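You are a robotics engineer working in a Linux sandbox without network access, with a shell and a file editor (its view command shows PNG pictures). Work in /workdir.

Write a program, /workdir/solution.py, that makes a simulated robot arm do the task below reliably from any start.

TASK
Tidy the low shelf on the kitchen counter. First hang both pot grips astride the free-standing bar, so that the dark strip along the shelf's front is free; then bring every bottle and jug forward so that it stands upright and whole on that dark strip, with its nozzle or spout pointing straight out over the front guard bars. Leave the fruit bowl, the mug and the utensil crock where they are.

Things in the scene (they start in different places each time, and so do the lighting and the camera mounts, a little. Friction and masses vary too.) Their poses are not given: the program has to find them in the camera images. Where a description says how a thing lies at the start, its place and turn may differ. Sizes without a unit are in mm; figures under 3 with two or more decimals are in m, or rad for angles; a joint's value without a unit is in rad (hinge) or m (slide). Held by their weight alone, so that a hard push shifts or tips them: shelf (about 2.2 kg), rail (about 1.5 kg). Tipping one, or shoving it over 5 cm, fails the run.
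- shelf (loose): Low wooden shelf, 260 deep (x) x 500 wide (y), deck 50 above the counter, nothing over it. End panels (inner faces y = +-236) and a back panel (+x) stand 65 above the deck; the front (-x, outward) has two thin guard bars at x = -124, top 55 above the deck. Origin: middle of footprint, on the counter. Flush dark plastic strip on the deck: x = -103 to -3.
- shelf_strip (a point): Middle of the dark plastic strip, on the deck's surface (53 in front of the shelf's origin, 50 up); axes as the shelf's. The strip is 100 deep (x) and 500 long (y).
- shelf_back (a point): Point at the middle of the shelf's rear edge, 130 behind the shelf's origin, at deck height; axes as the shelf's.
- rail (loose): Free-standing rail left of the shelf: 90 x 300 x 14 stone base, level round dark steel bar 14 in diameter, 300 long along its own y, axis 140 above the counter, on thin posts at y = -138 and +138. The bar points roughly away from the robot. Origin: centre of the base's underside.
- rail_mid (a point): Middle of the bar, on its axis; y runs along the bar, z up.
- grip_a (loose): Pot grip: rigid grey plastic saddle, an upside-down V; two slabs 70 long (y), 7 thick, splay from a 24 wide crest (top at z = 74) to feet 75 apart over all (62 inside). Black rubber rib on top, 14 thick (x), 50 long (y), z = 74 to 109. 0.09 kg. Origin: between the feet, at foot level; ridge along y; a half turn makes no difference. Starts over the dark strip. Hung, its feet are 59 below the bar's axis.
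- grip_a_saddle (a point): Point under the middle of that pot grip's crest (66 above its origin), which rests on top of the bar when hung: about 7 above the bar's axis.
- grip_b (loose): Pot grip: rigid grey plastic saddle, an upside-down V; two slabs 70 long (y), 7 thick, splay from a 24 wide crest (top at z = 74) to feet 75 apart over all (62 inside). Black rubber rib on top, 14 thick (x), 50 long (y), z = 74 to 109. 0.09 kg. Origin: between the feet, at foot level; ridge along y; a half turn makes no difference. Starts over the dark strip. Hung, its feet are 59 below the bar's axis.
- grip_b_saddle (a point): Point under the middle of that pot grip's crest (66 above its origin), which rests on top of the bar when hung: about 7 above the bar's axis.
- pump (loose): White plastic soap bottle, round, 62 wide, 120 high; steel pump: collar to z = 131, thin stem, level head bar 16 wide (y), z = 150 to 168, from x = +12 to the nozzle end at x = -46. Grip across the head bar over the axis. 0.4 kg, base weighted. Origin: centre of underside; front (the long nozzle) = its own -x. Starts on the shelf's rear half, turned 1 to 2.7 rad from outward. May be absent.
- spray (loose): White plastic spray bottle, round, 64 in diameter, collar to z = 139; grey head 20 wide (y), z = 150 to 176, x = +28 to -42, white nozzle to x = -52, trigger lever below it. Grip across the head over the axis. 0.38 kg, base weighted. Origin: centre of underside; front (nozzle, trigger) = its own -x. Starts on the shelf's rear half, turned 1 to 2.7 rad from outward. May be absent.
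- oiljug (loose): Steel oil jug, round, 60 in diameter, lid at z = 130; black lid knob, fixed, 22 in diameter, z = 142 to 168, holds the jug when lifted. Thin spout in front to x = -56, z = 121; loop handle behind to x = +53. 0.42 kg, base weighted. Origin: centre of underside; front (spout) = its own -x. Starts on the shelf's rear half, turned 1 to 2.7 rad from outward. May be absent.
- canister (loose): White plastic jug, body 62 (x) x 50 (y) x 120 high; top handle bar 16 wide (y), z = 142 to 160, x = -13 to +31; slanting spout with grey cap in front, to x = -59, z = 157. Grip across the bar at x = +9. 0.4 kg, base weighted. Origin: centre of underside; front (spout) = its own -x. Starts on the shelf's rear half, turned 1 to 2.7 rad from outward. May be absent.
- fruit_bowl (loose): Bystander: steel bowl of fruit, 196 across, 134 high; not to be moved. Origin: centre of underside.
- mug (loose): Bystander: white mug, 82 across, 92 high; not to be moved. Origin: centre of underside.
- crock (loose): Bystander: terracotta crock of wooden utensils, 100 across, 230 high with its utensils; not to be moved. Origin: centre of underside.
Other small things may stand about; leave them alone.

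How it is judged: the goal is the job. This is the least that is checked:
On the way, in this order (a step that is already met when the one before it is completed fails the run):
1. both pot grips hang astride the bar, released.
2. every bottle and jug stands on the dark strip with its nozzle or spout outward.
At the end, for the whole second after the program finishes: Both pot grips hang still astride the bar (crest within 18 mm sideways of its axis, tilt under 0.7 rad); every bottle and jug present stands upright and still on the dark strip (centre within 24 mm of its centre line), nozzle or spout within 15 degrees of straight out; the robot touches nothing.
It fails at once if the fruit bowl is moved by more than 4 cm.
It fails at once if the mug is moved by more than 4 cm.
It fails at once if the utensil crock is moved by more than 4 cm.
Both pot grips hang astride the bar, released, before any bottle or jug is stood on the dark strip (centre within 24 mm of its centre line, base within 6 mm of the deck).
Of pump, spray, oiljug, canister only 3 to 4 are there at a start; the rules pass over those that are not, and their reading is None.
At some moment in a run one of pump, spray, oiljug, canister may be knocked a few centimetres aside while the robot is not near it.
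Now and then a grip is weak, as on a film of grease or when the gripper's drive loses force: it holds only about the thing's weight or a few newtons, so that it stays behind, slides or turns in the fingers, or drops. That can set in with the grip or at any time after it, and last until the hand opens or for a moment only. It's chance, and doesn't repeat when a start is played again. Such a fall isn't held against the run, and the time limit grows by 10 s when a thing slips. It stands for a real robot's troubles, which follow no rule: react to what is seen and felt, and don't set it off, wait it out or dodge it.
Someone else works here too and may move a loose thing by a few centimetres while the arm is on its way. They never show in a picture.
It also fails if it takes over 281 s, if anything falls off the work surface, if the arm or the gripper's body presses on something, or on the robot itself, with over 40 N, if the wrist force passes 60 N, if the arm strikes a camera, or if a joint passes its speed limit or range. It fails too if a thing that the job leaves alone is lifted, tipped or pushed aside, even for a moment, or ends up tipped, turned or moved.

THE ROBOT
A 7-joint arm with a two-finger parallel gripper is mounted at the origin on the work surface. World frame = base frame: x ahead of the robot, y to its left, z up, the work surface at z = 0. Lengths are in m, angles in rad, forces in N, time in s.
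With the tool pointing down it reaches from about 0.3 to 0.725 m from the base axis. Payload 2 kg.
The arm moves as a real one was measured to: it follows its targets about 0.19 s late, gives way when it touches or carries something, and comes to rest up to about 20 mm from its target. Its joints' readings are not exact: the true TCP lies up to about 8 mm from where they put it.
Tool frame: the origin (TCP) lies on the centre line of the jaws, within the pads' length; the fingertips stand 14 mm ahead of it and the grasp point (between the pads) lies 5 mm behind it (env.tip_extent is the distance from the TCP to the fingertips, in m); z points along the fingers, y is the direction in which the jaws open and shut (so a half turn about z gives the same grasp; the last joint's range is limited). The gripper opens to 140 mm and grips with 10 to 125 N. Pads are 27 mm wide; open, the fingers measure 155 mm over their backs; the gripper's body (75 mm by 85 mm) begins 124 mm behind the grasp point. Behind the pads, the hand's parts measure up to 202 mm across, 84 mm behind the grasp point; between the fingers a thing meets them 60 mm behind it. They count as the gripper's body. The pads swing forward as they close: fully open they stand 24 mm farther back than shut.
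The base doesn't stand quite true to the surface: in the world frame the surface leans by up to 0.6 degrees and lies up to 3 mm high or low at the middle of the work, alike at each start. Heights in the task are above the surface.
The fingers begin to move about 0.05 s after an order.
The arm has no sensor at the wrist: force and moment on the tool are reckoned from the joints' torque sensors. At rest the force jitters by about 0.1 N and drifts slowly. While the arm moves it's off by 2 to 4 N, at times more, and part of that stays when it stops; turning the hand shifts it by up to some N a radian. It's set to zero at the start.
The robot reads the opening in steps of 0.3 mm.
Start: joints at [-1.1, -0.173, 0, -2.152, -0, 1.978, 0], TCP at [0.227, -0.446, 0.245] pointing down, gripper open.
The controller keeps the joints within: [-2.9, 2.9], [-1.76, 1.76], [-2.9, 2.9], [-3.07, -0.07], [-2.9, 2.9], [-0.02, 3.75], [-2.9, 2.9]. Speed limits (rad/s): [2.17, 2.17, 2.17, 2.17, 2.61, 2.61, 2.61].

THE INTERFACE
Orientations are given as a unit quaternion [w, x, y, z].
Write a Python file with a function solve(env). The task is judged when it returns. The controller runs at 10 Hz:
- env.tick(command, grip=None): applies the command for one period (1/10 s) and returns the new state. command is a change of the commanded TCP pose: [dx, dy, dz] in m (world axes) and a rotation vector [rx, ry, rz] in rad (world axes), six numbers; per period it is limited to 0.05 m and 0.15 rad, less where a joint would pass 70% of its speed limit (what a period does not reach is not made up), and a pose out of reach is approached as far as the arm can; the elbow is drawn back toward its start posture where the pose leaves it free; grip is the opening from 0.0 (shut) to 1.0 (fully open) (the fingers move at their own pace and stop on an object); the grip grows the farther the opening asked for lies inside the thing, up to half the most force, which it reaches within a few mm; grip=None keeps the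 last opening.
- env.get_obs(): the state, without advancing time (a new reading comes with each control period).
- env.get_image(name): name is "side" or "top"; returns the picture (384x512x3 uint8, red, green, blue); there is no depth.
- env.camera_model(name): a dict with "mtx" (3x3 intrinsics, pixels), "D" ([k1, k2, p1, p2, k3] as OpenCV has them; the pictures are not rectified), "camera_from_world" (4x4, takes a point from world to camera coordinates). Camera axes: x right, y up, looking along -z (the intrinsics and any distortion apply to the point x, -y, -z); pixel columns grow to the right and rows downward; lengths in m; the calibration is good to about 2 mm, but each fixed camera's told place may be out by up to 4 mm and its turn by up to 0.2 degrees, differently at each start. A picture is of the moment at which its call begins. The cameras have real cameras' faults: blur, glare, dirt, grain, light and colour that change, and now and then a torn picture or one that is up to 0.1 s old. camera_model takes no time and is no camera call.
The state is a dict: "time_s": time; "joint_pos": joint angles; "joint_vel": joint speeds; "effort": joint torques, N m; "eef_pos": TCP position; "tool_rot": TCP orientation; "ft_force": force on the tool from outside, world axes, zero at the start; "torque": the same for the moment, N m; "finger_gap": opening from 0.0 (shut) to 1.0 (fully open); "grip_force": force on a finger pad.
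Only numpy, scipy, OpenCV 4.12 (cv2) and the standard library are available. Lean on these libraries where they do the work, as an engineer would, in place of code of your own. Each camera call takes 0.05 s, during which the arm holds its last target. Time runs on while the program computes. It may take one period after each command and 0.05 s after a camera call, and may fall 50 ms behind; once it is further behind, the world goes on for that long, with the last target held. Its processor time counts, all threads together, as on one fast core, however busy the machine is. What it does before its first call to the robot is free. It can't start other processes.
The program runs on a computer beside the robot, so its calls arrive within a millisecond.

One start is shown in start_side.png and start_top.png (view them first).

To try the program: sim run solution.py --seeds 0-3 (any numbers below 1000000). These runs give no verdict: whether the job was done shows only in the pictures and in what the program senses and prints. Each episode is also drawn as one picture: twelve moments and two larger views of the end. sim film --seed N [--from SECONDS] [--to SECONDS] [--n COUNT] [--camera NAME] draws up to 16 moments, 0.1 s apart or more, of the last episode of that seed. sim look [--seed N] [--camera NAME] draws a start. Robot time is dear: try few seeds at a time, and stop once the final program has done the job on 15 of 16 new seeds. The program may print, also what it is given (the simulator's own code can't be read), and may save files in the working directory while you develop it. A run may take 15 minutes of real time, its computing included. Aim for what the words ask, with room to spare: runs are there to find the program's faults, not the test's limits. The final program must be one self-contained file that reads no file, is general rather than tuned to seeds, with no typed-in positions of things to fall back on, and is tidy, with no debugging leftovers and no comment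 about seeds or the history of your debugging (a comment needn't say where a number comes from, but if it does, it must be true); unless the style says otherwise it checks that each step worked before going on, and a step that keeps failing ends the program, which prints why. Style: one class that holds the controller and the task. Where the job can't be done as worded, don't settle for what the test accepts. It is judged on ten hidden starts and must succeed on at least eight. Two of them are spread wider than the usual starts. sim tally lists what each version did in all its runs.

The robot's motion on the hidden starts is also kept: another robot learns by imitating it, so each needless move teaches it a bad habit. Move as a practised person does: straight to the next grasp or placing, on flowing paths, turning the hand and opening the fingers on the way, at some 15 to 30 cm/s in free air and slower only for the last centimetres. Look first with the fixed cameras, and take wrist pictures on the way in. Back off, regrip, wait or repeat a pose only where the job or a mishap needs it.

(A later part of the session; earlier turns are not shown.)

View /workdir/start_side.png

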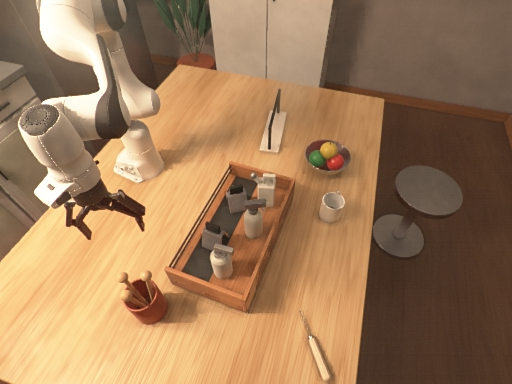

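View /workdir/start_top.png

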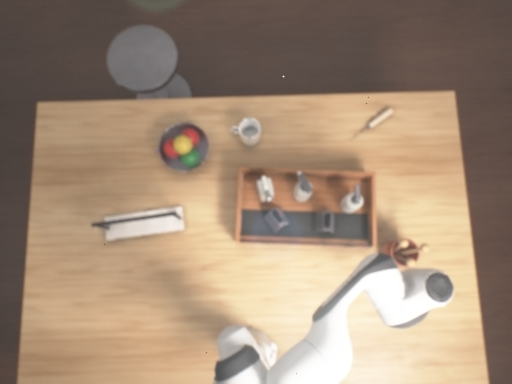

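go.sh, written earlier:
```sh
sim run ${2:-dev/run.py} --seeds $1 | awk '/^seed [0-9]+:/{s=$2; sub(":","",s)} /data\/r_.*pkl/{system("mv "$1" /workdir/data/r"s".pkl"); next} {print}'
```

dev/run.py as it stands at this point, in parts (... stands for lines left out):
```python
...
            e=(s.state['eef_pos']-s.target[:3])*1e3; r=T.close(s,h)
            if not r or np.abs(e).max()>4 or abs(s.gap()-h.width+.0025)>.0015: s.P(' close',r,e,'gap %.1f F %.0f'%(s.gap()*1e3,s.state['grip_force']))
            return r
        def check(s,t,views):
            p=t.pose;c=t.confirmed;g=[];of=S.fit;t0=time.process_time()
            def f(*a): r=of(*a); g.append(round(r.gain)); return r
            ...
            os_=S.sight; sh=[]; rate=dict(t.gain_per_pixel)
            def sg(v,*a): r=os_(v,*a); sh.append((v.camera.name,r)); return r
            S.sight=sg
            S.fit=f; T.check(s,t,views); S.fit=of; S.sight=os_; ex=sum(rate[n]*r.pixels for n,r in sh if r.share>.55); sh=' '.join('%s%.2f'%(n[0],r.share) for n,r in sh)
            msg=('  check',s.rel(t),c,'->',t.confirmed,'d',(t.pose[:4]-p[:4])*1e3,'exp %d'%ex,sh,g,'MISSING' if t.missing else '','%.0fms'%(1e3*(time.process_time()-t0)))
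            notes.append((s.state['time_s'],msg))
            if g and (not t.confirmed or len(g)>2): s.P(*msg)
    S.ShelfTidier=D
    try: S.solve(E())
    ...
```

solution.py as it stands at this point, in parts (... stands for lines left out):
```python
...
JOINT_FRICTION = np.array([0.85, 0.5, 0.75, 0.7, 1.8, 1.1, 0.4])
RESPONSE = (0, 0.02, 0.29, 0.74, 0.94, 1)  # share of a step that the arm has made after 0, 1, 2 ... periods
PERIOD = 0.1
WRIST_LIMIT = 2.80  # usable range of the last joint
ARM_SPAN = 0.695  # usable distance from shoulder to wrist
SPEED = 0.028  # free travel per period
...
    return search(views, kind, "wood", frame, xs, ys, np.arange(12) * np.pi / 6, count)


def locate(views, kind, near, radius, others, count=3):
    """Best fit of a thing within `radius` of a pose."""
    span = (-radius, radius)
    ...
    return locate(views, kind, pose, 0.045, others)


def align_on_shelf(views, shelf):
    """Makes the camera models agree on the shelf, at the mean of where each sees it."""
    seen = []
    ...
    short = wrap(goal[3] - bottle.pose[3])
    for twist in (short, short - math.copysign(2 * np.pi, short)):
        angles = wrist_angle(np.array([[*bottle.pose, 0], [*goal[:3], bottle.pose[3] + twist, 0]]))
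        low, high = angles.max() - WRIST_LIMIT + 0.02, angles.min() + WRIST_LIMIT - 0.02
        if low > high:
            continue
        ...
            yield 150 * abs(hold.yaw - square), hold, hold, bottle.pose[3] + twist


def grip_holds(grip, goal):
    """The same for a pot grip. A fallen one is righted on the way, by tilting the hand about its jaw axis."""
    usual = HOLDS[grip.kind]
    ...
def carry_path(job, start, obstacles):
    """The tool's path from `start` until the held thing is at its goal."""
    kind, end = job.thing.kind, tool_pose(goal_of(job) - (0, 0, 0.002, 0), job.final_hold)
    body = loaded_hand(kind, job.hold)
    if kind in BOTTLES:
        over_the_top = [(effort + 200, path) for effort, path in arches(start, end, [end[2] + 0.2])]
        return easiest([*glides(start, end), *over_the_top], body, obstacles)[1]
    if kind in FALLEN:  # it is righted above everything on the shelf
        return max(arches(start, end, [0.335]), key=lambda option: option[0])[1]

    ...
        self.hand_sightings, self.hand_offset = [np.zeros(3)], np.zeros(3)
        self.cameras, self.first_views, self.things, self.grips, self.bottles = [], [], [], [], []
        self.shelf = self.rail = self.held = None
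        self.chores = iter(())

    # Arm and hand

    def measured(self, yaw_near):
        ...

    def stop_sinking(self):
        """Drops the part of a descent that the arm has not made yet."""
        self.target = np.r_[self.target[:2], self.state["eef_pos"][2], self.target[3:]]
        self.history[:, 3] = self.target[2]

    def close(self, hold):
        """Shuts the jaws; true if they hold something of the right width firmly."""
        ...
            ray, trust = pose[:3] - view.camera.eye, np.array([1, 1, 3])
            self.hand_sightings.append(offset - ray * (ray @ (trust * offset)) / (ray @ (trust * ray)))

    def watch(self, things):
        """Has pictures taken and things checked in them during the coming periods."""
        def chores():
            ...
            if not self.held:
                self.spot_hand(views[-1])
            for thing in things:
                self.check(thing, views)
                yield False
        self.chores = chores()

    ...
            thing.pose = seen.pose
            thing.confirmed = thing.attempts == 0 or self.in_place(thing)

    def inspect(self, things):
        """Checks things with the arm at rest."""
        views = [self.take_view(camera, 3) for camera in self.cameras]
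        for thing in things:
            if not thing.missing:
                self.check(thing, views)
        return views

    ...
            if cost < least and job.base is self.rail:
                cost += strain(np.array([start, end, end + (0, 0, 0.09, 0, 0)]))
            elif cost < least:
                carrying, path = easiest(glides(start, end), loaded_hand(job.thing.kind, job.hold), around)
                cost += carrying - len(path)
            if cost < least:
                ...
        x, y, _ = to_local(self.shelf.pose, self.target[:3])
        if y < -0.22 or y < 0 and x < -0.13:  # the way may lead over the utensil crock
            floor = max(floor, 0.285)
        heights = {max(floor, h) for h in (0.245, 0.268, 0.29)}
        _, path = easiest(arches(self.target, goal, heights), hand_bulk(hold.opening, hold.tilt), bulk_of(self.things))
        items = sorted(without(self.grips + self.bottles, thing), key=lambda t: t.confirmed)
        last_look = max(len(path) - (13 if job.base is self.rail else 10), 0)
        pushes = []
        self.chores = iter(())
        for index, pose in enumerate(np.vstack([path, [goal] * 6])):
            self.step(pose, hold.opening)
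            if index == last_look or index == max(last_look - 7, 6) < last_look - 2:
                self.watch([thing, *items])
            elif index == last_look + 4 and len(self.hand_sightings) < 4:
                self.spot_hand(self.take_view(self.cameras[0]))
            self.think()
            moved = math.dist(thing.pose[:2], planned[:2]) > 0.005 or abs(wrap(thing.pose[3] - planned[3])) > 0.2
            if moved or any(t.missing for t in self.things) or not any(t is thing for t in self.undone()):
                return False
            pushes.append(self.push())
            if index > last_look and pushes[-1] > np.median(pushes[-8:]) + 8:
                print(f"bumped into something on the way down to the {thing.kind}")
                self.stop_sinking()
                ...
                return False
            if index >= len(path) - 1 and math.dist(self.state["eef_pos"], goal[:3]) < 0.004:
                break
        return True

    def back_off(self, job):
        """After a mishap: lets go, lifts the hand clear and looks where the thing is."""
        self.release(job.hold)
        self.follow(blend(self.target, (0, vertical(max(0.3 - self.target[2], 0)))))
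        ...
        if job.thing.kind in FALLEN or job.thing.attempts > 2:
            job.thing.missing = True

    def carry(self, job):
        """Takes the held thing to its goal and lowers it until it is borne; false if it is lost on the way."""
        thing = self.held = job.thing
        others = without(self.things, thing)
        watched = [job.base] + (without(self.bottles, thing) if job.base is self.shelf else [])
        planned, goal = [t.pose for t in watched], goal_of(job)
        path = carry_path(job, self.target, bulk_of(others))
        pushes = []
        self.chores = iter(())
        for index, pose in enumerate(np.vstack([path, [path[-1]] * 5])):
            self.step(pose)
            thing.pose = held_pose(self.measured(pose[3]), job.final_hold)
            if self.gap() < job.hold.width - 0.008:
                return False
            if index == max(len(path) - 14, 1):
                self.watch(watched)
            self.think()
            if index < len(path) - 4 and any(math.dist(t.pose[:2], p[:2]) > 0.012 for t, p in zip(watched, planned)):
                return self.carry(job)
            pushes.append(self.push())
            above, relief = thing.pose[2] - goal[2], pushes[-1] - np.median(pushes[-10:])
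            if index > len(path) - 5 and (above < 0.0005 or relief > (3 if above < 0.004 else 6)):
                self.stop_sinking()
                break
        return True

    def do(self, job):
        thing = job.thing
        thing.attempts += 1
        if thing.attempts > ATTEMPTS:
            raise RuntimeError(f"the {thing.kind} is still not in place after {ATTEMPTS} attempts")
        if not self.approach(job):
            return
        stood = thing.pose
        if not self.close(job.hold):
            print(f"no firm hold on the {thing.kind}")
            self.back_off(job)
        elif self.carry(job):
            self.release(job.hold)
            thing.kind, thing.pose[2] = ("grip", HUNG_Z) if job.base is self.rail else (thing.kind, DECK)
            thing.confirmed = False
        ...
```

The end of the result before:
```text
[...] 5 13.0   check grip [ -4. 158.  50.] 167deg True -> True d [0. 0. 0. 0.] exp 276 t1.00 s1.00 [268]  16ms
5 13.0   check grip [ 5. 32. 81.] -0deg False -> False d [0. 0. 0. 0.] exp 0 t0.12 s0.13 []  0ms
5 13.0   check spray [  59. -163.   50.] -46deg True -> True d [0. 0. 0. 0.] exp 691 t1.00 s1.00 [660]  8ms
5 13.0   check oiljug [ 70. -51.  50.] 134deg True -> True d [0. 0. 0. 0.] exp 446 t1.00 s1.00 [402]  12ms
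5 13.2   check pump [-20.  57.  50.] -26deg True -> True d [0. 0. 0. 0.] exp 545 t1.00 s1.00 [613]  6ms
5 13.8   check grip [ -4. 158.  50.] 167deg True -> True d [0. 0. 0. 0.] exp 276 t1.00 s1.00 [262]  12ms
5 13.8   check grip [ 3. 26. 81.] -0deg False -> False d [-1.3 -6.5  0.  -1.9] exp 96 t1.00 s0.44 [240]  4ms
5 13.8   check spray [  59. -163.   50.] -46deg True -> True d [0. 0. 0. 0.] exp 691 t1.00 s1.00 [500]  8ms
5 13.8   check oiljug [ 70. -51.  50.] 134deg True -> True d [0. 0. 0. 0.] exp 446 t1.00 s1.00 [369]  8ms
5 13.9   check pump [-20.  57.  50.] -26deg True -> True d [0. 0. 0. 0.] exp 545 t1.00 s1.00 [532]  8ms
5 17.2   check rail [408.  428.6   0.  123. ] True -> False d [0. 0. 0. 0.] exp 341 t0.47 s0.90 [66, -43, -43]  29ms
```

```bash
cd /workdir; cat > dev/ed.py <<'E'
class Ed:
    def __init__(s,fn='solution.py'): s.fn=fn; s.s=open(fn).read()
    def rep(s,a,b):
        assert s.s.count(a)==1,(s.s.count(a),a); s.s=s.s.replace(a,b)
    def span(s,a,b,new):
        i=s.s.index(a); j=s.s.index(b,i) if b else len(s.s); s.s=s.s[:i]+new+s.s[j:]
    def save(s): open(s.fn,'w').write(s.s)
E
PYTHONPATH=dev python3 - <<'E'
from ed import Ed
e=Ed()
e.rep("WRIST_LIMIT = 2.80","WRIST_LIMIT = 2.82")
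e.span('def locate(','def align_on_shelf','''def locate(views, kind, near, radius, others, count):
    """Best fit of a pot grip or a bottle within `radius` of a pose."""
    span = (-radius, radius)
    return best_of(fit(views, kind, pose, others, 3) for pose in [near] + guess_item(views, kind, near, span, span, count))


def guess_furniture(views, kind, near, yaws):
    return search([halved(view) for view in views], kind, "counter", near, (-0.06, 0.06), (-0.06, 0.06), yaws, 1)[0]


def fit_furniture(views, kind, pose, others):
    return fit(views, kind, fit([halved(view) for view in views], kind, pose, others, 6).pose, others, 4)


def find_furniture(views, kind, xs, ys, yaws, others):
    pose, = search([halved(view) for view in views], kind, "counter", np.zeros(4), xs, ys, yaws, 1, 0.36, 0.007)
    return fit_furniture(views, kind, guess_furniture(views, kind, pose, np.arange(-0.12, 0.13, 0.03)), others)


def find_shifted(views, thing, others, doubt):
    """Best fit of a thing that may have been pushed aside. To count as turned round it must gain `doubt` more."""
    if thing.kind in FURNITURE:
        pose = guess_furniture(views, thing.kind, thing.pose, np.arange(-0.12, 0.13, 0.06))
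        if math.dist(pose[:2], thing.pose[:2]) < 0.01 and abs(pose[3] - thing.pose[3]) < 0.03:
            return None
        return fit_furniture(views, thing.kind, pose, others)
    span = (-0.085, 0.085)
    guesses = search(views, thing.kind, "strip" if thing.kind == "grip" else "wood", thing.pose, span, span,
                     np.array([-0.35, 0, 0.35]), 3)
    slid = best_of(fit(views, thing.kind, pose, others, 4) for pose in guesses)
    if slid.gain > 5 * doubt:
        return slid
    turned = locate(views, thing.kind, thing.pose, span[1], others, 3)
    slid = best_of([slid, fit(views, thing.kind, np.r_[turned.pose[:3], thing.pose[3]], others, 4)])
    return turned if turned.gain > slid.gain + doubt else slid


''')
e.span('        low, high = angles.max()','def grip_holds','''        reach = WRIST_LIMIT - 0.01
        if bottle.kind == "oiljug":  # its round knob can be gripped from any side
            wishes = tool_yaw - bottle.pose[3] + np.array([0, -0.8, 0.8])
            squares = np.unique(np.clip(wishes, angles.max() - reach + 0.1, angles.min() + reach - 0.1))
        else:
            squares = np.pi * (round(angles[0] / np.pi) + np.array([-1, 0, 1]))
        for square in squares:
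            # Jaws that come down a little askew turn the head square as they shut.
            first, last = np.clip(square, angles - reach, angles + reach)
            if abs(first - square) < (0.01 if bottle.kind == "oiljug" else 0.42) and abs(last - square) < 0.04:
                hold = altered(usual, yaw=first, tilt=0.0, opening=usual.width + 0.04)
                yield 60 * abs(first - square), hold, altered(hold, yaw=last), bottle.pose[3] + twist


''')
e.rep('''    body = loaded_hand(kind, job.hold)
''','''    body = loaded_hand(kind, job.final_hold)
''')
e.rep("loaded_hand(job.thing.kind, job.hold)","loaded_hand(job.thing.kind, job.final_hold)")
e.rep('''    if kind in FALLEN:  # it is righted''','''    if math.dist(start[:2], end[:2]) < 0.07 and start[2] > end[2] and np.abs(start - end)[3:].max() < 0.3:
        heights = {start[2], max(start[2], end[2] + 0.08)}  # already over the bar, which has been moved
        return easiest(arches(start, end, heights), loaded_hand("grip", job.final_hold), obstacles)[1]
    if kind in FALLEN:  # it is righted''')
e.rep("        self.chores = iter(())\n\n    # Arm","\n    # Arm")
e.span('    def watch(self','    def inspect','''    def watch(self, path, focus, others):
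        """Looks at the focus again and again on the last part of a path, and at other things in the time left.

        This is a generator, to be advanced once in each period.
        """
        side, top = self.cameras
        yield from itertools.repeat(None, len(path) - 19)
        views, waiting = [self.take_view(top)], list(others)
        yield
        while math.dist(self.state["eef_pos"], path[-1, :3]) > 0.035:
            views = [views[0], self.take_view(side)]
            self.check(focus, views[1:])
            if not self.held:
                self.spot_hand(views[1])
            yield
            began = time.process_time()
            while waiting and time.process_time() - began < THINKING:
                self.check(waiting.pop(0), views)
            yield from itertools.repeat(None, 4 if focus is self.shelf else 1)

    def check(self, thing, views, thorough=False):
        """Brings a thing's pose up to date, searching around if it is no longer where it was."""
        others = [t for t in without(self.things, thing) if not t.missing]
        sights = {v.camera.name: sight(v, thing, others) for v in views}
        sights = {name: shown for name, shown in sights.items() if shown.share > 0.55}
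        views = [v for v in views if v.camera.name in sights]
        expected = sum(thing.gain_per_pixel[name] * shown.pixels for name, shown in sights.items())
        if expected < 1.5 * EVIDENCE:
            return
        whole = any(shown.whole for shown in sights.values())
        turning = whole or thing.kind not in BOTTLES
        seen = fit(views, thing.kind, thing.pose, others, 0 if thing is self.shelf and thing.confirmed else 4, turning)
        if seen.gain < 0.6 * expected:
            found = find_shifted(views, thing, others, 0.12 * expected)
            if found and found.gain > max(seen.gain + 0.1 * expected, 0.25 * expected):
                views = [self.take_view(v.camera, 3 if thorough else 1) for v in views]  # one picture may be torn
                seen = best_of(fit(views, thing.kind, t.pose, others, 4, turning) for t in (seen, found))
        if thorough and whole and thing.kind in BOTTLES:
            turned = fit_any_turn(views, thing.kind, seen.pose, others)
            seen = turned if turned.gain > seen.gain + 8 else seen
        if seen.gain < max(EVIDENCE, 0.2 * expected):
            thing.missing = whole and not thing.confirmed and thing.kind not in FURNITURE
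            thing.confirmed = False
            return
        shift = math.dist(seen.pose[:2], thing.pose[:2])
        twist = wrap(seen.pose[3] - thing.pose[3], np.pi if thing.kind == "grip" else 2 * np.pi)
        if shift > (0.005 if whole else 0.01) or abs(twist) > 0.2 or turning and not thing.confirmed:
            self.note_pose(thing, np.r_[seen.pose[:3], thing.pose[3] + twist])
            thing.confirmed = shift < 0.015 and (thing.attempts == 0 or self.in_place(thing))

    def note_pose(self, thing, pose):
        hung = [g for g in without(self.grips, self.held) if thing is self.rail and self.in_place(g)]
        for grip in hung:  # they go with the rail
            grip.pose = np.r_[to_world(pose, to_local(thing.pose, grip.pose[:3])), grip.pose[3] + pose[3] - thing.pose[3]]
        thing.pose = pose

''')
e.rep("                self.check(thing, views)\n        return views","                self.check(thing, views, thorough=True)\n        return views")
e.span('        heights = {max(floor, h)','            moved = math.dist','''        heights = {max(floor, h) for h in (0.245, 0.268, 0.29)}
        if math.dist(self.target[:2], goal[:2]) < 0.09:
            heights.add(floor)
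        _, path = easiest(arches(self.target, goal, heights), hand_bulk(hold.opening, hold.tilt), bulk_of(self.things))
        watching = self.watch(path, thing, without(self.things, thing)[::-1])
        pushes = []
        for index, pose in enumerate(np.vstack([path, [goal] * 6])):
            self.step(pose, hold.opening)
            next(watching, None)
''')
e.rep('''            moved = math.dist(thing.pose[:2], planned[:2]) > 0.005 or''','''            moved = math.dist(thing.pose[:2], planned[:2]) > 0.007 or''')
e.rep('''self.undone()):
                return False''','''self.undone()):
                self.stop_sinking()
                return False''')
e.rep("if index > last_look and pushes","if index > len(path) - 12 and pushes")
e.rep('''        self.target = np.r_[self.target[:2], self.state["eef_pos"][2], self.target[3:]]
        self.history[:, 3] = self.target[2]
''','''        height = self.state["eef_pos"][2]
        if height > self.target[2]:
            self.target = np.r_[self.target[:2], height, self.target[3:]]
''')
e.rep('''                break
        return True

    def back_off''','''                break
        unsure = [g for g in self.grips if not g.confirmed]
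        if job.base is self.shelf and unsure and not any(self.in_place(b) for b in self.bottles):
            views = [self.take_view(camera) for camera in self.cameras]
            for grip in unsure:
                self.check(grip, views)
        return job.base is self.rail or all(self.in_place(g) and not g.missing for g in self.grips)

    def back_off''')
e.span('    def carry(self','    def do(self','''    def carry(self, job):
        """Takes the held thing to its goal and lowers it until it is borne; false if it is lost on the way."""
        thing = self.held = job.thing
        neighbours = without(self.bottles, thing) if job.base is self.shelf else []
        for _ in range(ATTEMPTS):
            if job.base is self.rail:
                job.place = self.place_on_bar(thing)
            planned, goal = [(t, t.pose) for t in (job.base, *neighbours)], goal_of(job)
            path = carry_path(job, self.target, bulk_of(without(self.things, thing)))
            watching = self.watch(path, job.base, neighbours)
            pushes = []
            for index, pose in enumerate(np.vstack([path, [path[-1]] * 4])):
                self.step(pose)
                thing.pose = held_pose(self.measured(pose[3]), job.final_hold)
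                if self.gap() < job.hold.width - 0.008:
                    return False
                next(watching, None)
                pushes.append(self.push())
                above, relief = thing.pose[2] - goal[2], pushes[-1] - np.median(pushes[-10:])
                lowering = math.dist(pose[:2], path[-1, :2]) < 0.002 and index > len(path) - (5 if neighbours else 13)
                if any(math.dist(t.pose[:2], was[:2]) > 0.011 for t, was in planned):
                    self.stop_sinking()
                    break
                if lowering and relief > 6 and above > 0.03:
                    print(f"the {thing.kind} caught on something on the way down")
                    self.stop_sinking()
                    self.follow(blend(self.target, (0, vertical(0.04))))
                    self.inspect([job.base])
                    break
                if lowering and (above < (0.0005 if neighbours else 0.002) or relief > (3 if above < 0.004 else 6)):
                    self.stop_sinking()
                    return True
            else:
                return True
        raise RuntimeError(f"cannot put the {thing.kind} down where it belongs")

''')
e.rep('''        elif self.carry(job):
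''','''        elif self.carry(self.as_gripped(job)):
''')
e.rep('''    def do(self, job):''','''    def as_gripped(self, job):
        """Allows for where along the pads the hand came to stand; across them the jaws centre the thing."""
        along = turn(self.target[3])[:, 0] @ (self.state["eef_pos"] - tool_pose(job.thing.pose, job.hold)[:3])
        hold = job.final_hold
        return altered(job, final_hold=altered(hold, point=hold.point + along * turn(hold.yaw)[:, 0]))

    def do(self, job):''')
e.save()
e=Ed('dev/run.py')
e.rep("def check(s,t,views):","def check(s,t,views,**k):");e.rep("T.check(s,t,views)","T.check(s,t,views,**k)")
e.rep("if g and (not t.confirmed or len(g)>2)","if g and (t.missing or np.linalg.norm(t.pose[:2]-p[:2])>.009 or abs(t.pose[3]-p[3])>.15 or max(g)<.35*ex)")
e.save()
E
cat > dev/end.py <<'E'
import sys,glob,os,cv2,numpy as np,util as U
out=[]
for s in sys.argv[1:]:
    f=max(glob.glob(f'pics/film_*_{s}.png'),key=os.path.getmtime); im=cv2.imread(f)[:,:,::-1]
    a=cv2.resize(im[800:1030,80:520],None,fx=1.5,fy=1.5,interpolation=cv2.INTER_CUBIC); b=cv2.resize(im[780:1050,790:1030],(307,345),interpolation=cv2.INTER_CUBIC)
    a=np.hstack([a,b]); cv2.putText(a,s,(5,25),0,.8,(255,255,0),2); out.append(a)
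U.sheet(out,2,'pics/end.png')
E
bash dev/go.sh 6-13 | grep -v drawn; python3 dev/end.py 6 7 8 9 10 11 12 13
```

View /workdir/pics/end.png

```text
seed 6: ran (37.98 s, 3.38 s of it while the program computed)
  peaks (forces smoothed over 0.04 s; joint_speed as a share of its limit): {'wrist_N': 8.66, 'joint_speed': 0.53}; upsets: ['pump knocked at 20.4 s']
  printed:
    0.0 JOB grip [-59. 120.  50.] 8deg -> [ 0. 35. 87.] tilt 0.00 slide 0 open 54
    10.4 JOB grip [-61. -15.  50.] 80deg -> [  0.  -66.7  87. ] tilt 0.00 slide 0 open 54
    11.9   check grip [-2. 40. 81.] 4deg False -> True d [-6.8  7.6  0.  76.6] exp 110 t0.00 s0.69 [339]  6ms
    17.7 JOB canister [  30. -137.   50.] -21deg -> [ -53.  -136.7   50. ] tilt 0.00 slide 0 open 56
    23.4 JOB pump [40. 22. 50.] 87deg -> [-53.  22.  50.] tilt 0.00 slide 0 open 56
    23.8   check pump [52. 84. 50.] 88deg True -> False d [13.6 61.3  0.  13.8] exp 316 s1.00 [-68, 237, 235, 131, -76, 282]  62ms
    23.8 JOB pump [52. 84. 50.] 88deg -> [-53.   62.1  50. ] tilt 0.00 slide 0 open 56
    29.3 JOB oiljug [ 69. 141.  50.] 138deg -> [-53.  150.9  50. ] tilt 0.00 slide 0 open 62
    done: the pot grips hang on the bar and the bottles stand on the strip
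    END canister [ -55. -134.   50.] 1deg | pump [-57.  58.  50.] 5deg | oiljug [-60. 148.  50.] -1deg | grip [ 1. 33. 81.] 4deg | grip [ -0. -59.  81.] 4deg
    hand [-4.7  2.8  1.5] 32 [1.5 2.  0.6] stalls [(23.8, 0.25), (25.9, 0.22)]
seed 7: ran (46.01 s, 3.86 s of it while the program computed)
  peaks (forces smoothed over 0.04 s; joint_speed as a share of its limit): {'wrist_N': 6.8, 'joint_speed': 0.5}; upsets: ['spray knocked at 31.2 s']
  printed:
    0.0 JOB grip [ -47. -112.   50.] 148deg -> [ 0. 35. 87.] tilt 0.00 slide 0 open 54
    11.5 JOB grip [-55.  71.  50.] 104deg -> [  0.  -66.1  87. ] tilt 0.00 slide 0 open 54
    19.0 JOB canister [ 44. 171.  50.] -24deg -> [-53. 170.  50.] tilt 0.00 slide 0 open 56
    24.0 JOB spray [ 59. -59.  50.] 131deg -> [-53.  -58.9  50. ] tilt 0.00 slide 0 open 60
    29.9 JOB pump [  61. -176.   50.] 113deg -> [ -53. -170.   50.] tilt 0.00 slide 0 open 56
    38.2   check spray [-89. -66.  50.] -6deg False -> False d [ -31.3  -12.4    0.  -103.6] exp 525 s1.00 t1.00 [-196, 844, 23, 0, -85, 850, 850, 625]  173ms
    38.2 JOB spray [-89. -66.  50.] -6deg -> [-53. -65.  50.] tilt 0.00 slide 0 open 60
    done: the pot grips hang on the bar and the bottles stand on the strip
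    END canister [-54. 173.  50.] 1deg | pump [ -58. -164.   50.] 2deg | spray [-51. -62.  50.] 0deg | grip [ -1. -64.  81.] -179deg | grip [-0. 30. 81.] -180deg
    hand [-3.3  2.5  1.3] 38 [2.2 2.1 0.5] stalls [(31.0, 0.22), (31.7, 0.22), (32.0, 0.22), (38.2, 0.98)]
seed 8: stopped at 54.63 s: the program stopped with an error, or used up its computing time (54.63 s, 3.38 s of it while the program computed)
  peaks (forces smoothed over 0.04 s; joint_speed as a share of its limit): {'wrist_N': 10.32, 'joint_speed': 0.5}; upsets: ['rail was moved 16 mm at 10.8 s', 'canister knocked at 16.1 s']
  printed:
    Traceback (most recent call last):
      File "/workdir/dev/run.py", line 50, in solve
        pickle.dump((log,imgs,s.cameras,notes,[(x.kind,x.pose) for x in s.things]),open(fn,'wb'))
        ~~~~~~~~~~~^^^^^^^^^^^^^^^^^^^^^^^^^^^^^^^^^^^^^^^^^^^^^^^^^^^^^^^^^^^^^^^^^^^^^^^^^^^^^^
    OSError: [Errno 27] File too large
    0.0 JOB grip [-59. -78.  50.] 171deg -> [ 0. 35. 87.] tilt 0.00 slide 0 open 54
    11.4 JOB grip [-48.  99.  50.] 140deg -> [  0.  -67.2  87. ] tilt 0.00 slide 0 open 54
    12.6   check rail [515.5 310.4   0.  -81. ] True -> True d [-1.9 10.8  0.   0.6] exp 778 t0.47 s0.92 [544]  19ms
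    17.4 JOB spray [  65. -168.   50.] -113deg -> [ -53. -170.   50.] tilt 0.00 slide 0 open 60
    18.8   check canister [ 61. 111.  50.] -173deg True -> False d [  5.   39.6   0.  -23. ] exp 659 t1.00 s1.00 [36, 474, 334, 47, 74, 301]  150ms
    22.6   check pump [ 54. 187.  50.] 124deg True -> False d [ -3.5  24.2   0.  170.7] exp 337 t1.00 s0.00 [16, 301, 307, -79, 113, 310]  54ms
    23.2   check oiljug [ 57. -81.  50.] -155deg True -> True d [0. 0. 0. 0.] exp 301 t0.00 s0.70 [71, 70, -71, -103, 71, 70, -196, -1, 71]  100ms
    25.1 JOB oiljug [ 57. -81.  50.] -155deg -> [-53. -70.  50.] tilt 0.00 slide 0 open 62
    25.5   check grip [-1. 20. 81.] -179deg True -> True d [  1.7 -12.2   0.  -24.2] exp 358 t1.00 s1.00 [697]  12ms
    30.9 JOB pump [ 54. 187.  50.] 124deg -> [-53. 170.  50.] tilt 0.00 slide 0 open 56
    31.5   check oiljug [-58. -70.  50.] -0deg False -> False d [0. 0. 0. 0.] exp 277 t0.00 s0.78 [94, -177, -223, -120, 92, -138, -5, -144, 92]  127ms
    36.5 JOB canister [ 63. 109.  50.] -172deg -> [-53.  70.  50.] tilt 0.00 slide 0 open 56
    38.6   check pump [ 25. 143.  50.] 3deg False -> False d [ 76.3 -23.8   0.   40.8] exp 437 t0.00 s0.90 [-83, 346, -137, -116, -86, 338]  49ms
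    39.5   check canister [64. 99. 50.] -151deg True -> False d [  1.5  -9.9   0.  360.9] exp 397 s0.96 [227, 432, 198, 87, 228, 432]  70ms
    39.5 JOB pump [ 25. 143.  50.] 3deg -> [-53. 170.  50.] tilt 0.00 slide 0 open 56
    45.6 JOB canister [63. 99. 50.] -150deg -> [-53.  70.  50.] tilt 0.00 slide 0 open 56
    done: the pot grips hang on the bar and the bottles stand on the strip
    END canister [-59.  71.  50.] 2deg | spray [ -53. -165.   50.] -0deg | pump [-56. 173.  50.] 3deg | grip [-1. 19. 81.] -179deg | grip [ -1. -66.  81.] -179deg | oiljug [-62. -69.  50.] -1deg
    hand [-3.2  0.9  0.5] 49 [1.  1.1 0.3] stalls []
seed 9: stopped at 49.38 s: the program stopped with an error, or used up its computing time (49.38 s, 4.08 s of it while the program computed)
  peaks (forces smoothed over 0.04 s; joint_speed as a share of its limit): {'wrist_N': 10.96, 'joint_speed': 0.46}; upsets: ['rail was moved 22 mm at 11.2 s', 'canister knocked at 40.5 s']
  printed:
    Traceback (most recent call last):
      File "/workdir/dev/run.py", line 50, in solve
        pickle.dump((log,imgs,s.cameras,notes,[(x.kind,x.pose) for x in s.things]),open(fn,'wb'))
        ~~~~~~~~~~~^^^^^^^^^^^^^^^^^^^^^^^^^^^^^^^^^^^^^^^^^^^^^^^^^^^^^^^^^^^^^^^^^^^^^^^^^^^^^^
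    OSError: [Errno 27] File too large
    0.0 JOB grip [-45. -93.  50.] 9deg -> [ 0. 35. 87.] tilt 0.00 slide 0 open 54
    11.7 JOB grip [-51. 130.  50.] 141deg -> [  0.  -69.2  87. ] tilt 0.00 slide 10 open 40
    12.9   check rail [464.5 413.2   0.  283.6] True -> False d [-26.   50.1   0.    6.1] exp 657 t0.50 s0.96 [-14, 97, 245, 11, 248]  64ms
    16.0   check rail [465.  412.3   0.  283.1] False -> True d [ 0.5 -0.8  0.  -0.5] exp 835 s1.00 [187, 105, 202]  38ms
    16.2   check rail [465.  412.3   0.  283.1] True -> True d [0. 0. 0. 0.] exp 814 s1.00 [217, 126, 231]  40ms
    16.7   check rail [465.  412.3   0.  283.1] True -> True d [0. 0. 0. 0.] exp 643 s0.96 [202]  16ms
    18.0 JOB canister [44. 61. 50.] -36deg -> [-53.  61.  50.] tilt 0.00 slide 0 open 56
    18.8   check grip [  0. -40.  81.] -180deg False -> False d [-9.8 23.2  0.   4.7] exp 88 t0.00 s0.99 [21, 23, -117, -51, 10, 23, 123, -40, 121, 36, 106]  101ms
    19.1   check rail [465.  412.3   0.  283.1] True -> True d [0. 0. 0. 0.] exp 620 t0.20 s0.98 [130, 94, 124]  48ms
    20.8   check grip [ -3. -12.  81.] 177deg False -> False d [-10.5  25.5   0.  -60.9] exp 159 s0.00 t1.00 [32, 64, 17, -5, 32, 64, 24, 67, 73, 29, 74]  103ms
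    23.6 JOB pump [ 57. 177.  50.] 58deg -> [-53. 170.  50.] tilt 0.00 slide 0 open 56
    24.0   check grip [  1. -45.  81.] -0deg True -> False d [ 31.8 -72.3   0.  -44.8] exp 194 t1.00 s1.00 [-168, 6, 100, -57, -177, 6, 14, 70, 119, -144, 99]  195ms
    24.5   check rail [485.6 338.6   0.  268.7] True -> False d [ 20.6 -73.7   0.  -14.4] exp 790 t1.00 s1.00 [35, 198, 289, 54, 293]  160ms
    28.6 JOB spray [ 56. -54.  50.] -60deg -> [-53.  -53.8  50. ] tilt 0.00 slide 0 open 60
    29.1   check grip [ 0. 69. 81.] 178deg True -> False d [-19.7  76.5   0.   83.9] exp 113 t1.00 s1.00 [9, 286, 11, -1, 5, 314]  93ms
    29.4   check grip [ 1. 32. 81.] 1deg False -> False d [-20.1  74.3   0.   13.7] exp 375 t1.00 s1.00 [-39, 54, -24, 123, -39, 58, 40, 134, 140, -35, 141]  170ms
    29.8   check rail [485.6 338.6   0.  268.7] False -> True d [0. 0. 0. 0.] exp 769 t0.71 s1.00 [251]  32ms
    33.8 JOB oiljug [  66. -169.   50.] 129deg -> [ -53.  -168.6   50. ] tilt 0.00 slide 0 open 62
    34.8   check spray [-55. -50.  50.] -0deg False -> False d [0. 0. 0. 0.] exp 150 t0.00 s0.67 [21, 20, -5, 2, 19, -176, -28, -76, 22]  103ms
    40.9   check canister [-90. 112.  50.] 3deg False -> False d [-39.7  41.9   0.  -33.1] exp 329 s1.00 t1.00 [-132, 607, -128, 45, -107, 625, 625, 389, 278]  180ms
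    40.9 JOB canister [-90. 112.  50.] 3deg -> [-53.  70.  50.] tilt 0.00 slide 0 open 56
    done: the pot grips hang on the bar and the bottles stand on the strip
    END oiljug [ -57. -165.   50.] -1deg | spray [-50. -45.  50.] 2deg | grip [ 1. 32. 81.] 1deg | grip [ 1. 75. 81.] 179deg | canister [-53.  68.  50.] 3deg | pump [-59. 170.  50.] 1deg
    hand [-0.9  4.1  1.7] 42 [1.4 1.1 0.4] stalls [(20.8, 0.3), (24.0, 0.29), (25.4, 0.22), (40.9, 1.24)]
seed 10: ran (51.91 s, 5.66 s of it while the program computed)
  peaks (forces smoothed over 0.04 s; joint_speed as a share of its limit): {'wrist_N': 5.46, 'joint_speed': 0.58}; upsets: ['spray knocked at 16.8 s']
  printed:
    0.0 JOB grip [ -39. -171.   50.] -3deg -> [ 0. 35. 87.] tilt 0.00 slide 0 open 54
    12.4 JOB grip [-45. 129.  50.] 76deg -> [  0.  -66.2  87. ] tilt 0.00 slide 0 open 54
    19.3 JOB pump [ 57. 168.  50.] 17deg -> [-53.  168.3  50. ] tilt 0.00 slide 0 open 56
    20.0   check spray [ 98. -44.  50.] 71deg True -> False d [ 35.9  -6.9   0.  -11.3] exp 306 t1.00 s1.00 [-1, 330, -218, 124, -24, 258]  121ms
    24.4 JOB oiljug [  69. -164.   50.] 145deg -> [ -53.  -164.4   50. ] tilt 0.00 slide 0 open 62
    30.8 JOB canister [-18.  17.  50.] -169deg -> [-53.   36.2  50. ] tilt 0.00 slide 0 open 56
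    31.4   check canister [-18.  17.  50.] -169deg True -> True d [0. 0. 0. 0.] exp 219 s1.00 [49, 51, -153, -122, 49, 51, -50, -78, 51]  95ms
    32.6   check canister [-18.  17.  50.] -169deg True -> False d [0. 0. 0. 0.] exp 190 s0.86 [36, 35, -21, -69, 39, 35, -60, -47, 37]  100ms
    33.0   check canister [-18.  17.  50.] -169deg False -> False d [0. 0. 0. 0.] exp 179 s0.82 [-17, -12, -76, -81, -13, -12, -113, -124, -12]  105ms
    37.7 JOB spray [ 98. -45.  50.] 71deg -> [-53. -55.  50.] tilt 0.00 slide 0 open 60
    38.7   check spray [ 98. -45.  50.] 71deg True -> False d [0. 0. 0. 0.] exp 130 s1.00 [18, 19, -54, -74, 18, 19, -8, -42, 17]  103ms
    39.3   check spray [ 98. -45.  50.] 72deg False -> False d [ 0.1  0.2  0.  -9.3] exp 130 s1.00 [42, 41, -37, -49, 42, 41, 8, -36, 43]  101ms
    39.6   check spray [ 98. -45.  50.] 72deg False -> False d [0. 0. 0. 0.] exp 127 s0.98 [33, 33, -78, -38, 30, 31, -6, -53, 33] MISSING 95ms
    41.6 JOB spray [ 98. -44.  50.] 71deg -> [-53.  -52.3  50. ] tilt 0.00 slide 0 open 60
    45.0   check spray [ 97. -42.  50.] 74deg False -> False d [0. 0. 0. 0.] exp 109 s0.84 [0, 15, -43, -49, 13, 15, 7, -4, 14]  95ms
    done: the pot grips hang on the bar and the bottles stand on the strip
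    END oiljug [ -61. -156.   50.] -1deg | canister [-61.  39.  50.] 2deg | pump [-58. 171.  50.] 0deg | grip [-1. 32. 81.] -3deg | spray [-60. -49.  50.] 1deg | grip [  0. -65.  81.] -3deg
    hand [-1.8  7.1  2.4] 36 [1.9 1.6 0.4] stalls [(31.1, 0.22), (31.4, 0.22), (31.7, 0.22), (32.0, 0.22), (32.3, 0.22), (32.6, 0.22), (33.0, 0.22), (38.0, 0.22), (38.3, 0.22), (38.7, 0.22), (39.0, 0.22), (39.3, 0.23), (41.6, 1.32), (44.6, 0.22), (45.0, 0.22)]
seed 11: ran (50.91 s, 4.01 s of it while the program computed)
  peaks (forces smoothed over 0.04 s; joint_speed as a share of its limit): {'wrist_N': 10.55, 'joint_speed': 0.52}; upsets: ['oiljug knocked at 24.0 s']
  printed:
    0.0 JOB grip [ -44. -107.   50.] 82deg -> [ 0. 35. 87.] tilt 0.00 slide 0 open 54
    11.5 JOB grip [-37. 115.  50.] 70deg -> [  0.  -66.7  87. ] tilt 0.00 slide 0 open 54
    18.2 JOB pump [ 57. -43.  50.] 51deg -> [-53.  -63.2  50. ] tilt 0.00 slide 0 open 56
    24.3 JOB oiljug [  67. -166.   50.] 110deg -> [ -53.  -165.8   50. ] tilt 0.00 slide 0 open 62
    25.0   check oiljug [ 101. -152.   50.] 107deg True -> False d [ 35.1   9.8   0.  -46.9] exp 185 s1.00 [-251, 303, -357, -283, -261, 247]  61ms
    25.0 JOB spray [54. 63. 50.] 118deg -> [-53.   62.8  50. ] tilt 0.00 slide 0 open 60
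    33.0 JOB canister [ 56. 170.  50.] 175deg -> [-53. 170.  50.] tilt 0.00 slide 0 open 56
    40.6 JOB oiljug [ 100. -151.   50.] 106deg -> [ -53.  -155.8   50. ] tilt 0.00 slide 0 open 62
    44.2  close True [ 4.6  2.3 -0.6] gap 19.0 F 62
    45.2   check canister [-67. 168.  50.] 2deg False -> True d [-10.4   0.6   0.   31.7] exp 127 t1.00 s0.00 [149]  8ms
    done: the pot grips hang on the bar and the bottles stand on the strip
    END canister [-67. 168.  50.] 2deg | grip [ -3. -66.  81.] 6deg | pump [-57. -60.  50.] 4deg | spray [-46.  60.  50.] 5deg | grip [-6. 34. 81.] 5deg | oiljug [ -57. -149.   50.] 0deg
    hand [-5.9  4.1  1.6] 39 [1.7 1.6 0.3] stalls []
seed 12: ran (41.0 s, 4.95 s of it while the program computed)
  peaks (forces smoothed over 0.04 s; joint_speed as a share of its limit): {'wrist_N': 6.75, 'joint_speed': 0.59}; upsets: ['pump knocked at 17.5 s']
  printed:
    0.0 JOB grip [ -15. -103.   50.] 28deg -> [ 0. 35. 87.] tilt 0.00 slide 0 open 54
    13.2 JOB grip [-35.  67.  50.] -5deg -> [  0.  -67.6  87. ] tilt 0.00 slide 0 open 54
    20.0 JOB canister [ 70. 171.  50.] -83deg -> [-53. 170.  50.] tilt 0.00 slide 0 open 56
    20.4   check pump [98. 78. 50.] -123deg True -> False d [  28.5    7.9    0.  -157.8] exp 813 t1.00 s1.00 [15, 730, 585, 12, 78, 750]  118ms
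    25.7 JOB spray [  72. -172.   50.] -74deg -> [ -53. -170.   50.] tilt 0.00 slide 0 open 60
    26.6   check canister [-57. 183.  50.] -0deg False -> True d [ 1.  11.6  0.   0. ] exp 752 t0.00 s0.80 [790]  8ms
    31.6 JOB pump [98. 78. 50.] -122deg -> [-53.  70.  50.] tilt 0.00 slide 0 open 56
    done: the pot grips hang on the bar and the bottles stand on the strip
    END spray [ -50. -164.   50.] 1deg | pump [-61.  73.  50.] 3deg | canister [-56. 177.  50.] 4deg | grip [  0. -67.  81.] -0deg | grip [-0. 29. 81.] -2deg
    hand [-2.   5.9  1.6] 31 [1.5 1.8 0.4] stalls []
seed 13: ran (41.65 s, 3.4 s of it while the program computed)
  peaks (forces smoothed over 0.04 s; joint_speed as a share of its limit): {'wrist_N': 6.11, 'joint_speed': 0.49}; upsets: ['rail was moved 32 mm at 10.2 s']
  printed:
    0.0 JOB grip [-57.  26.  50.] -5deg -> [ 0. 35. 87.] tilt 0.00 slide 0 open 54
    10.2   check rail [561.1 340.2   0.  -48.5] True -> False d [-17.7 -24.9   0.   -0.5] exp 1330 s1.00 [-50, 300, 1038, -10, 1005]  60ms
    11.8 JOB grip [-69. 144.  50.] 11deg -> [  0.  -68.9  87. ] tilt 0.00 slide 0 open 54
    18.7 JOB pump [67. 15. 50.] 74deg -> [-53.  -25.3  50. ] tilt 0.00 slide 0 open 56
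    24.8 JOB oiljug [  54. -100.   50.] 152deg -> [ -53.  -111.4   50. ] tilt 0.00 slide 0 open 62
    32.1 JOB canister [ 47. 170.  50.] 116deg -> [-53. 170.  50.] tilt 0.00 slide 0 open 56
    done: the pot grips hang on the bar and the bottles stand on the strip
    END oiljug [ -59. -109.   50.] -1deg | canister [-62. 168.  50.] 4deg | pump [-59. -23.  50.] 1deg | grip [ 1. 29. 81.] -1deg | grip [  2. -69.  81.] -1deg
    hand [-2.   5.9  1.8] 33 [1.3 1.3 0.4] stalls []
8 run
```

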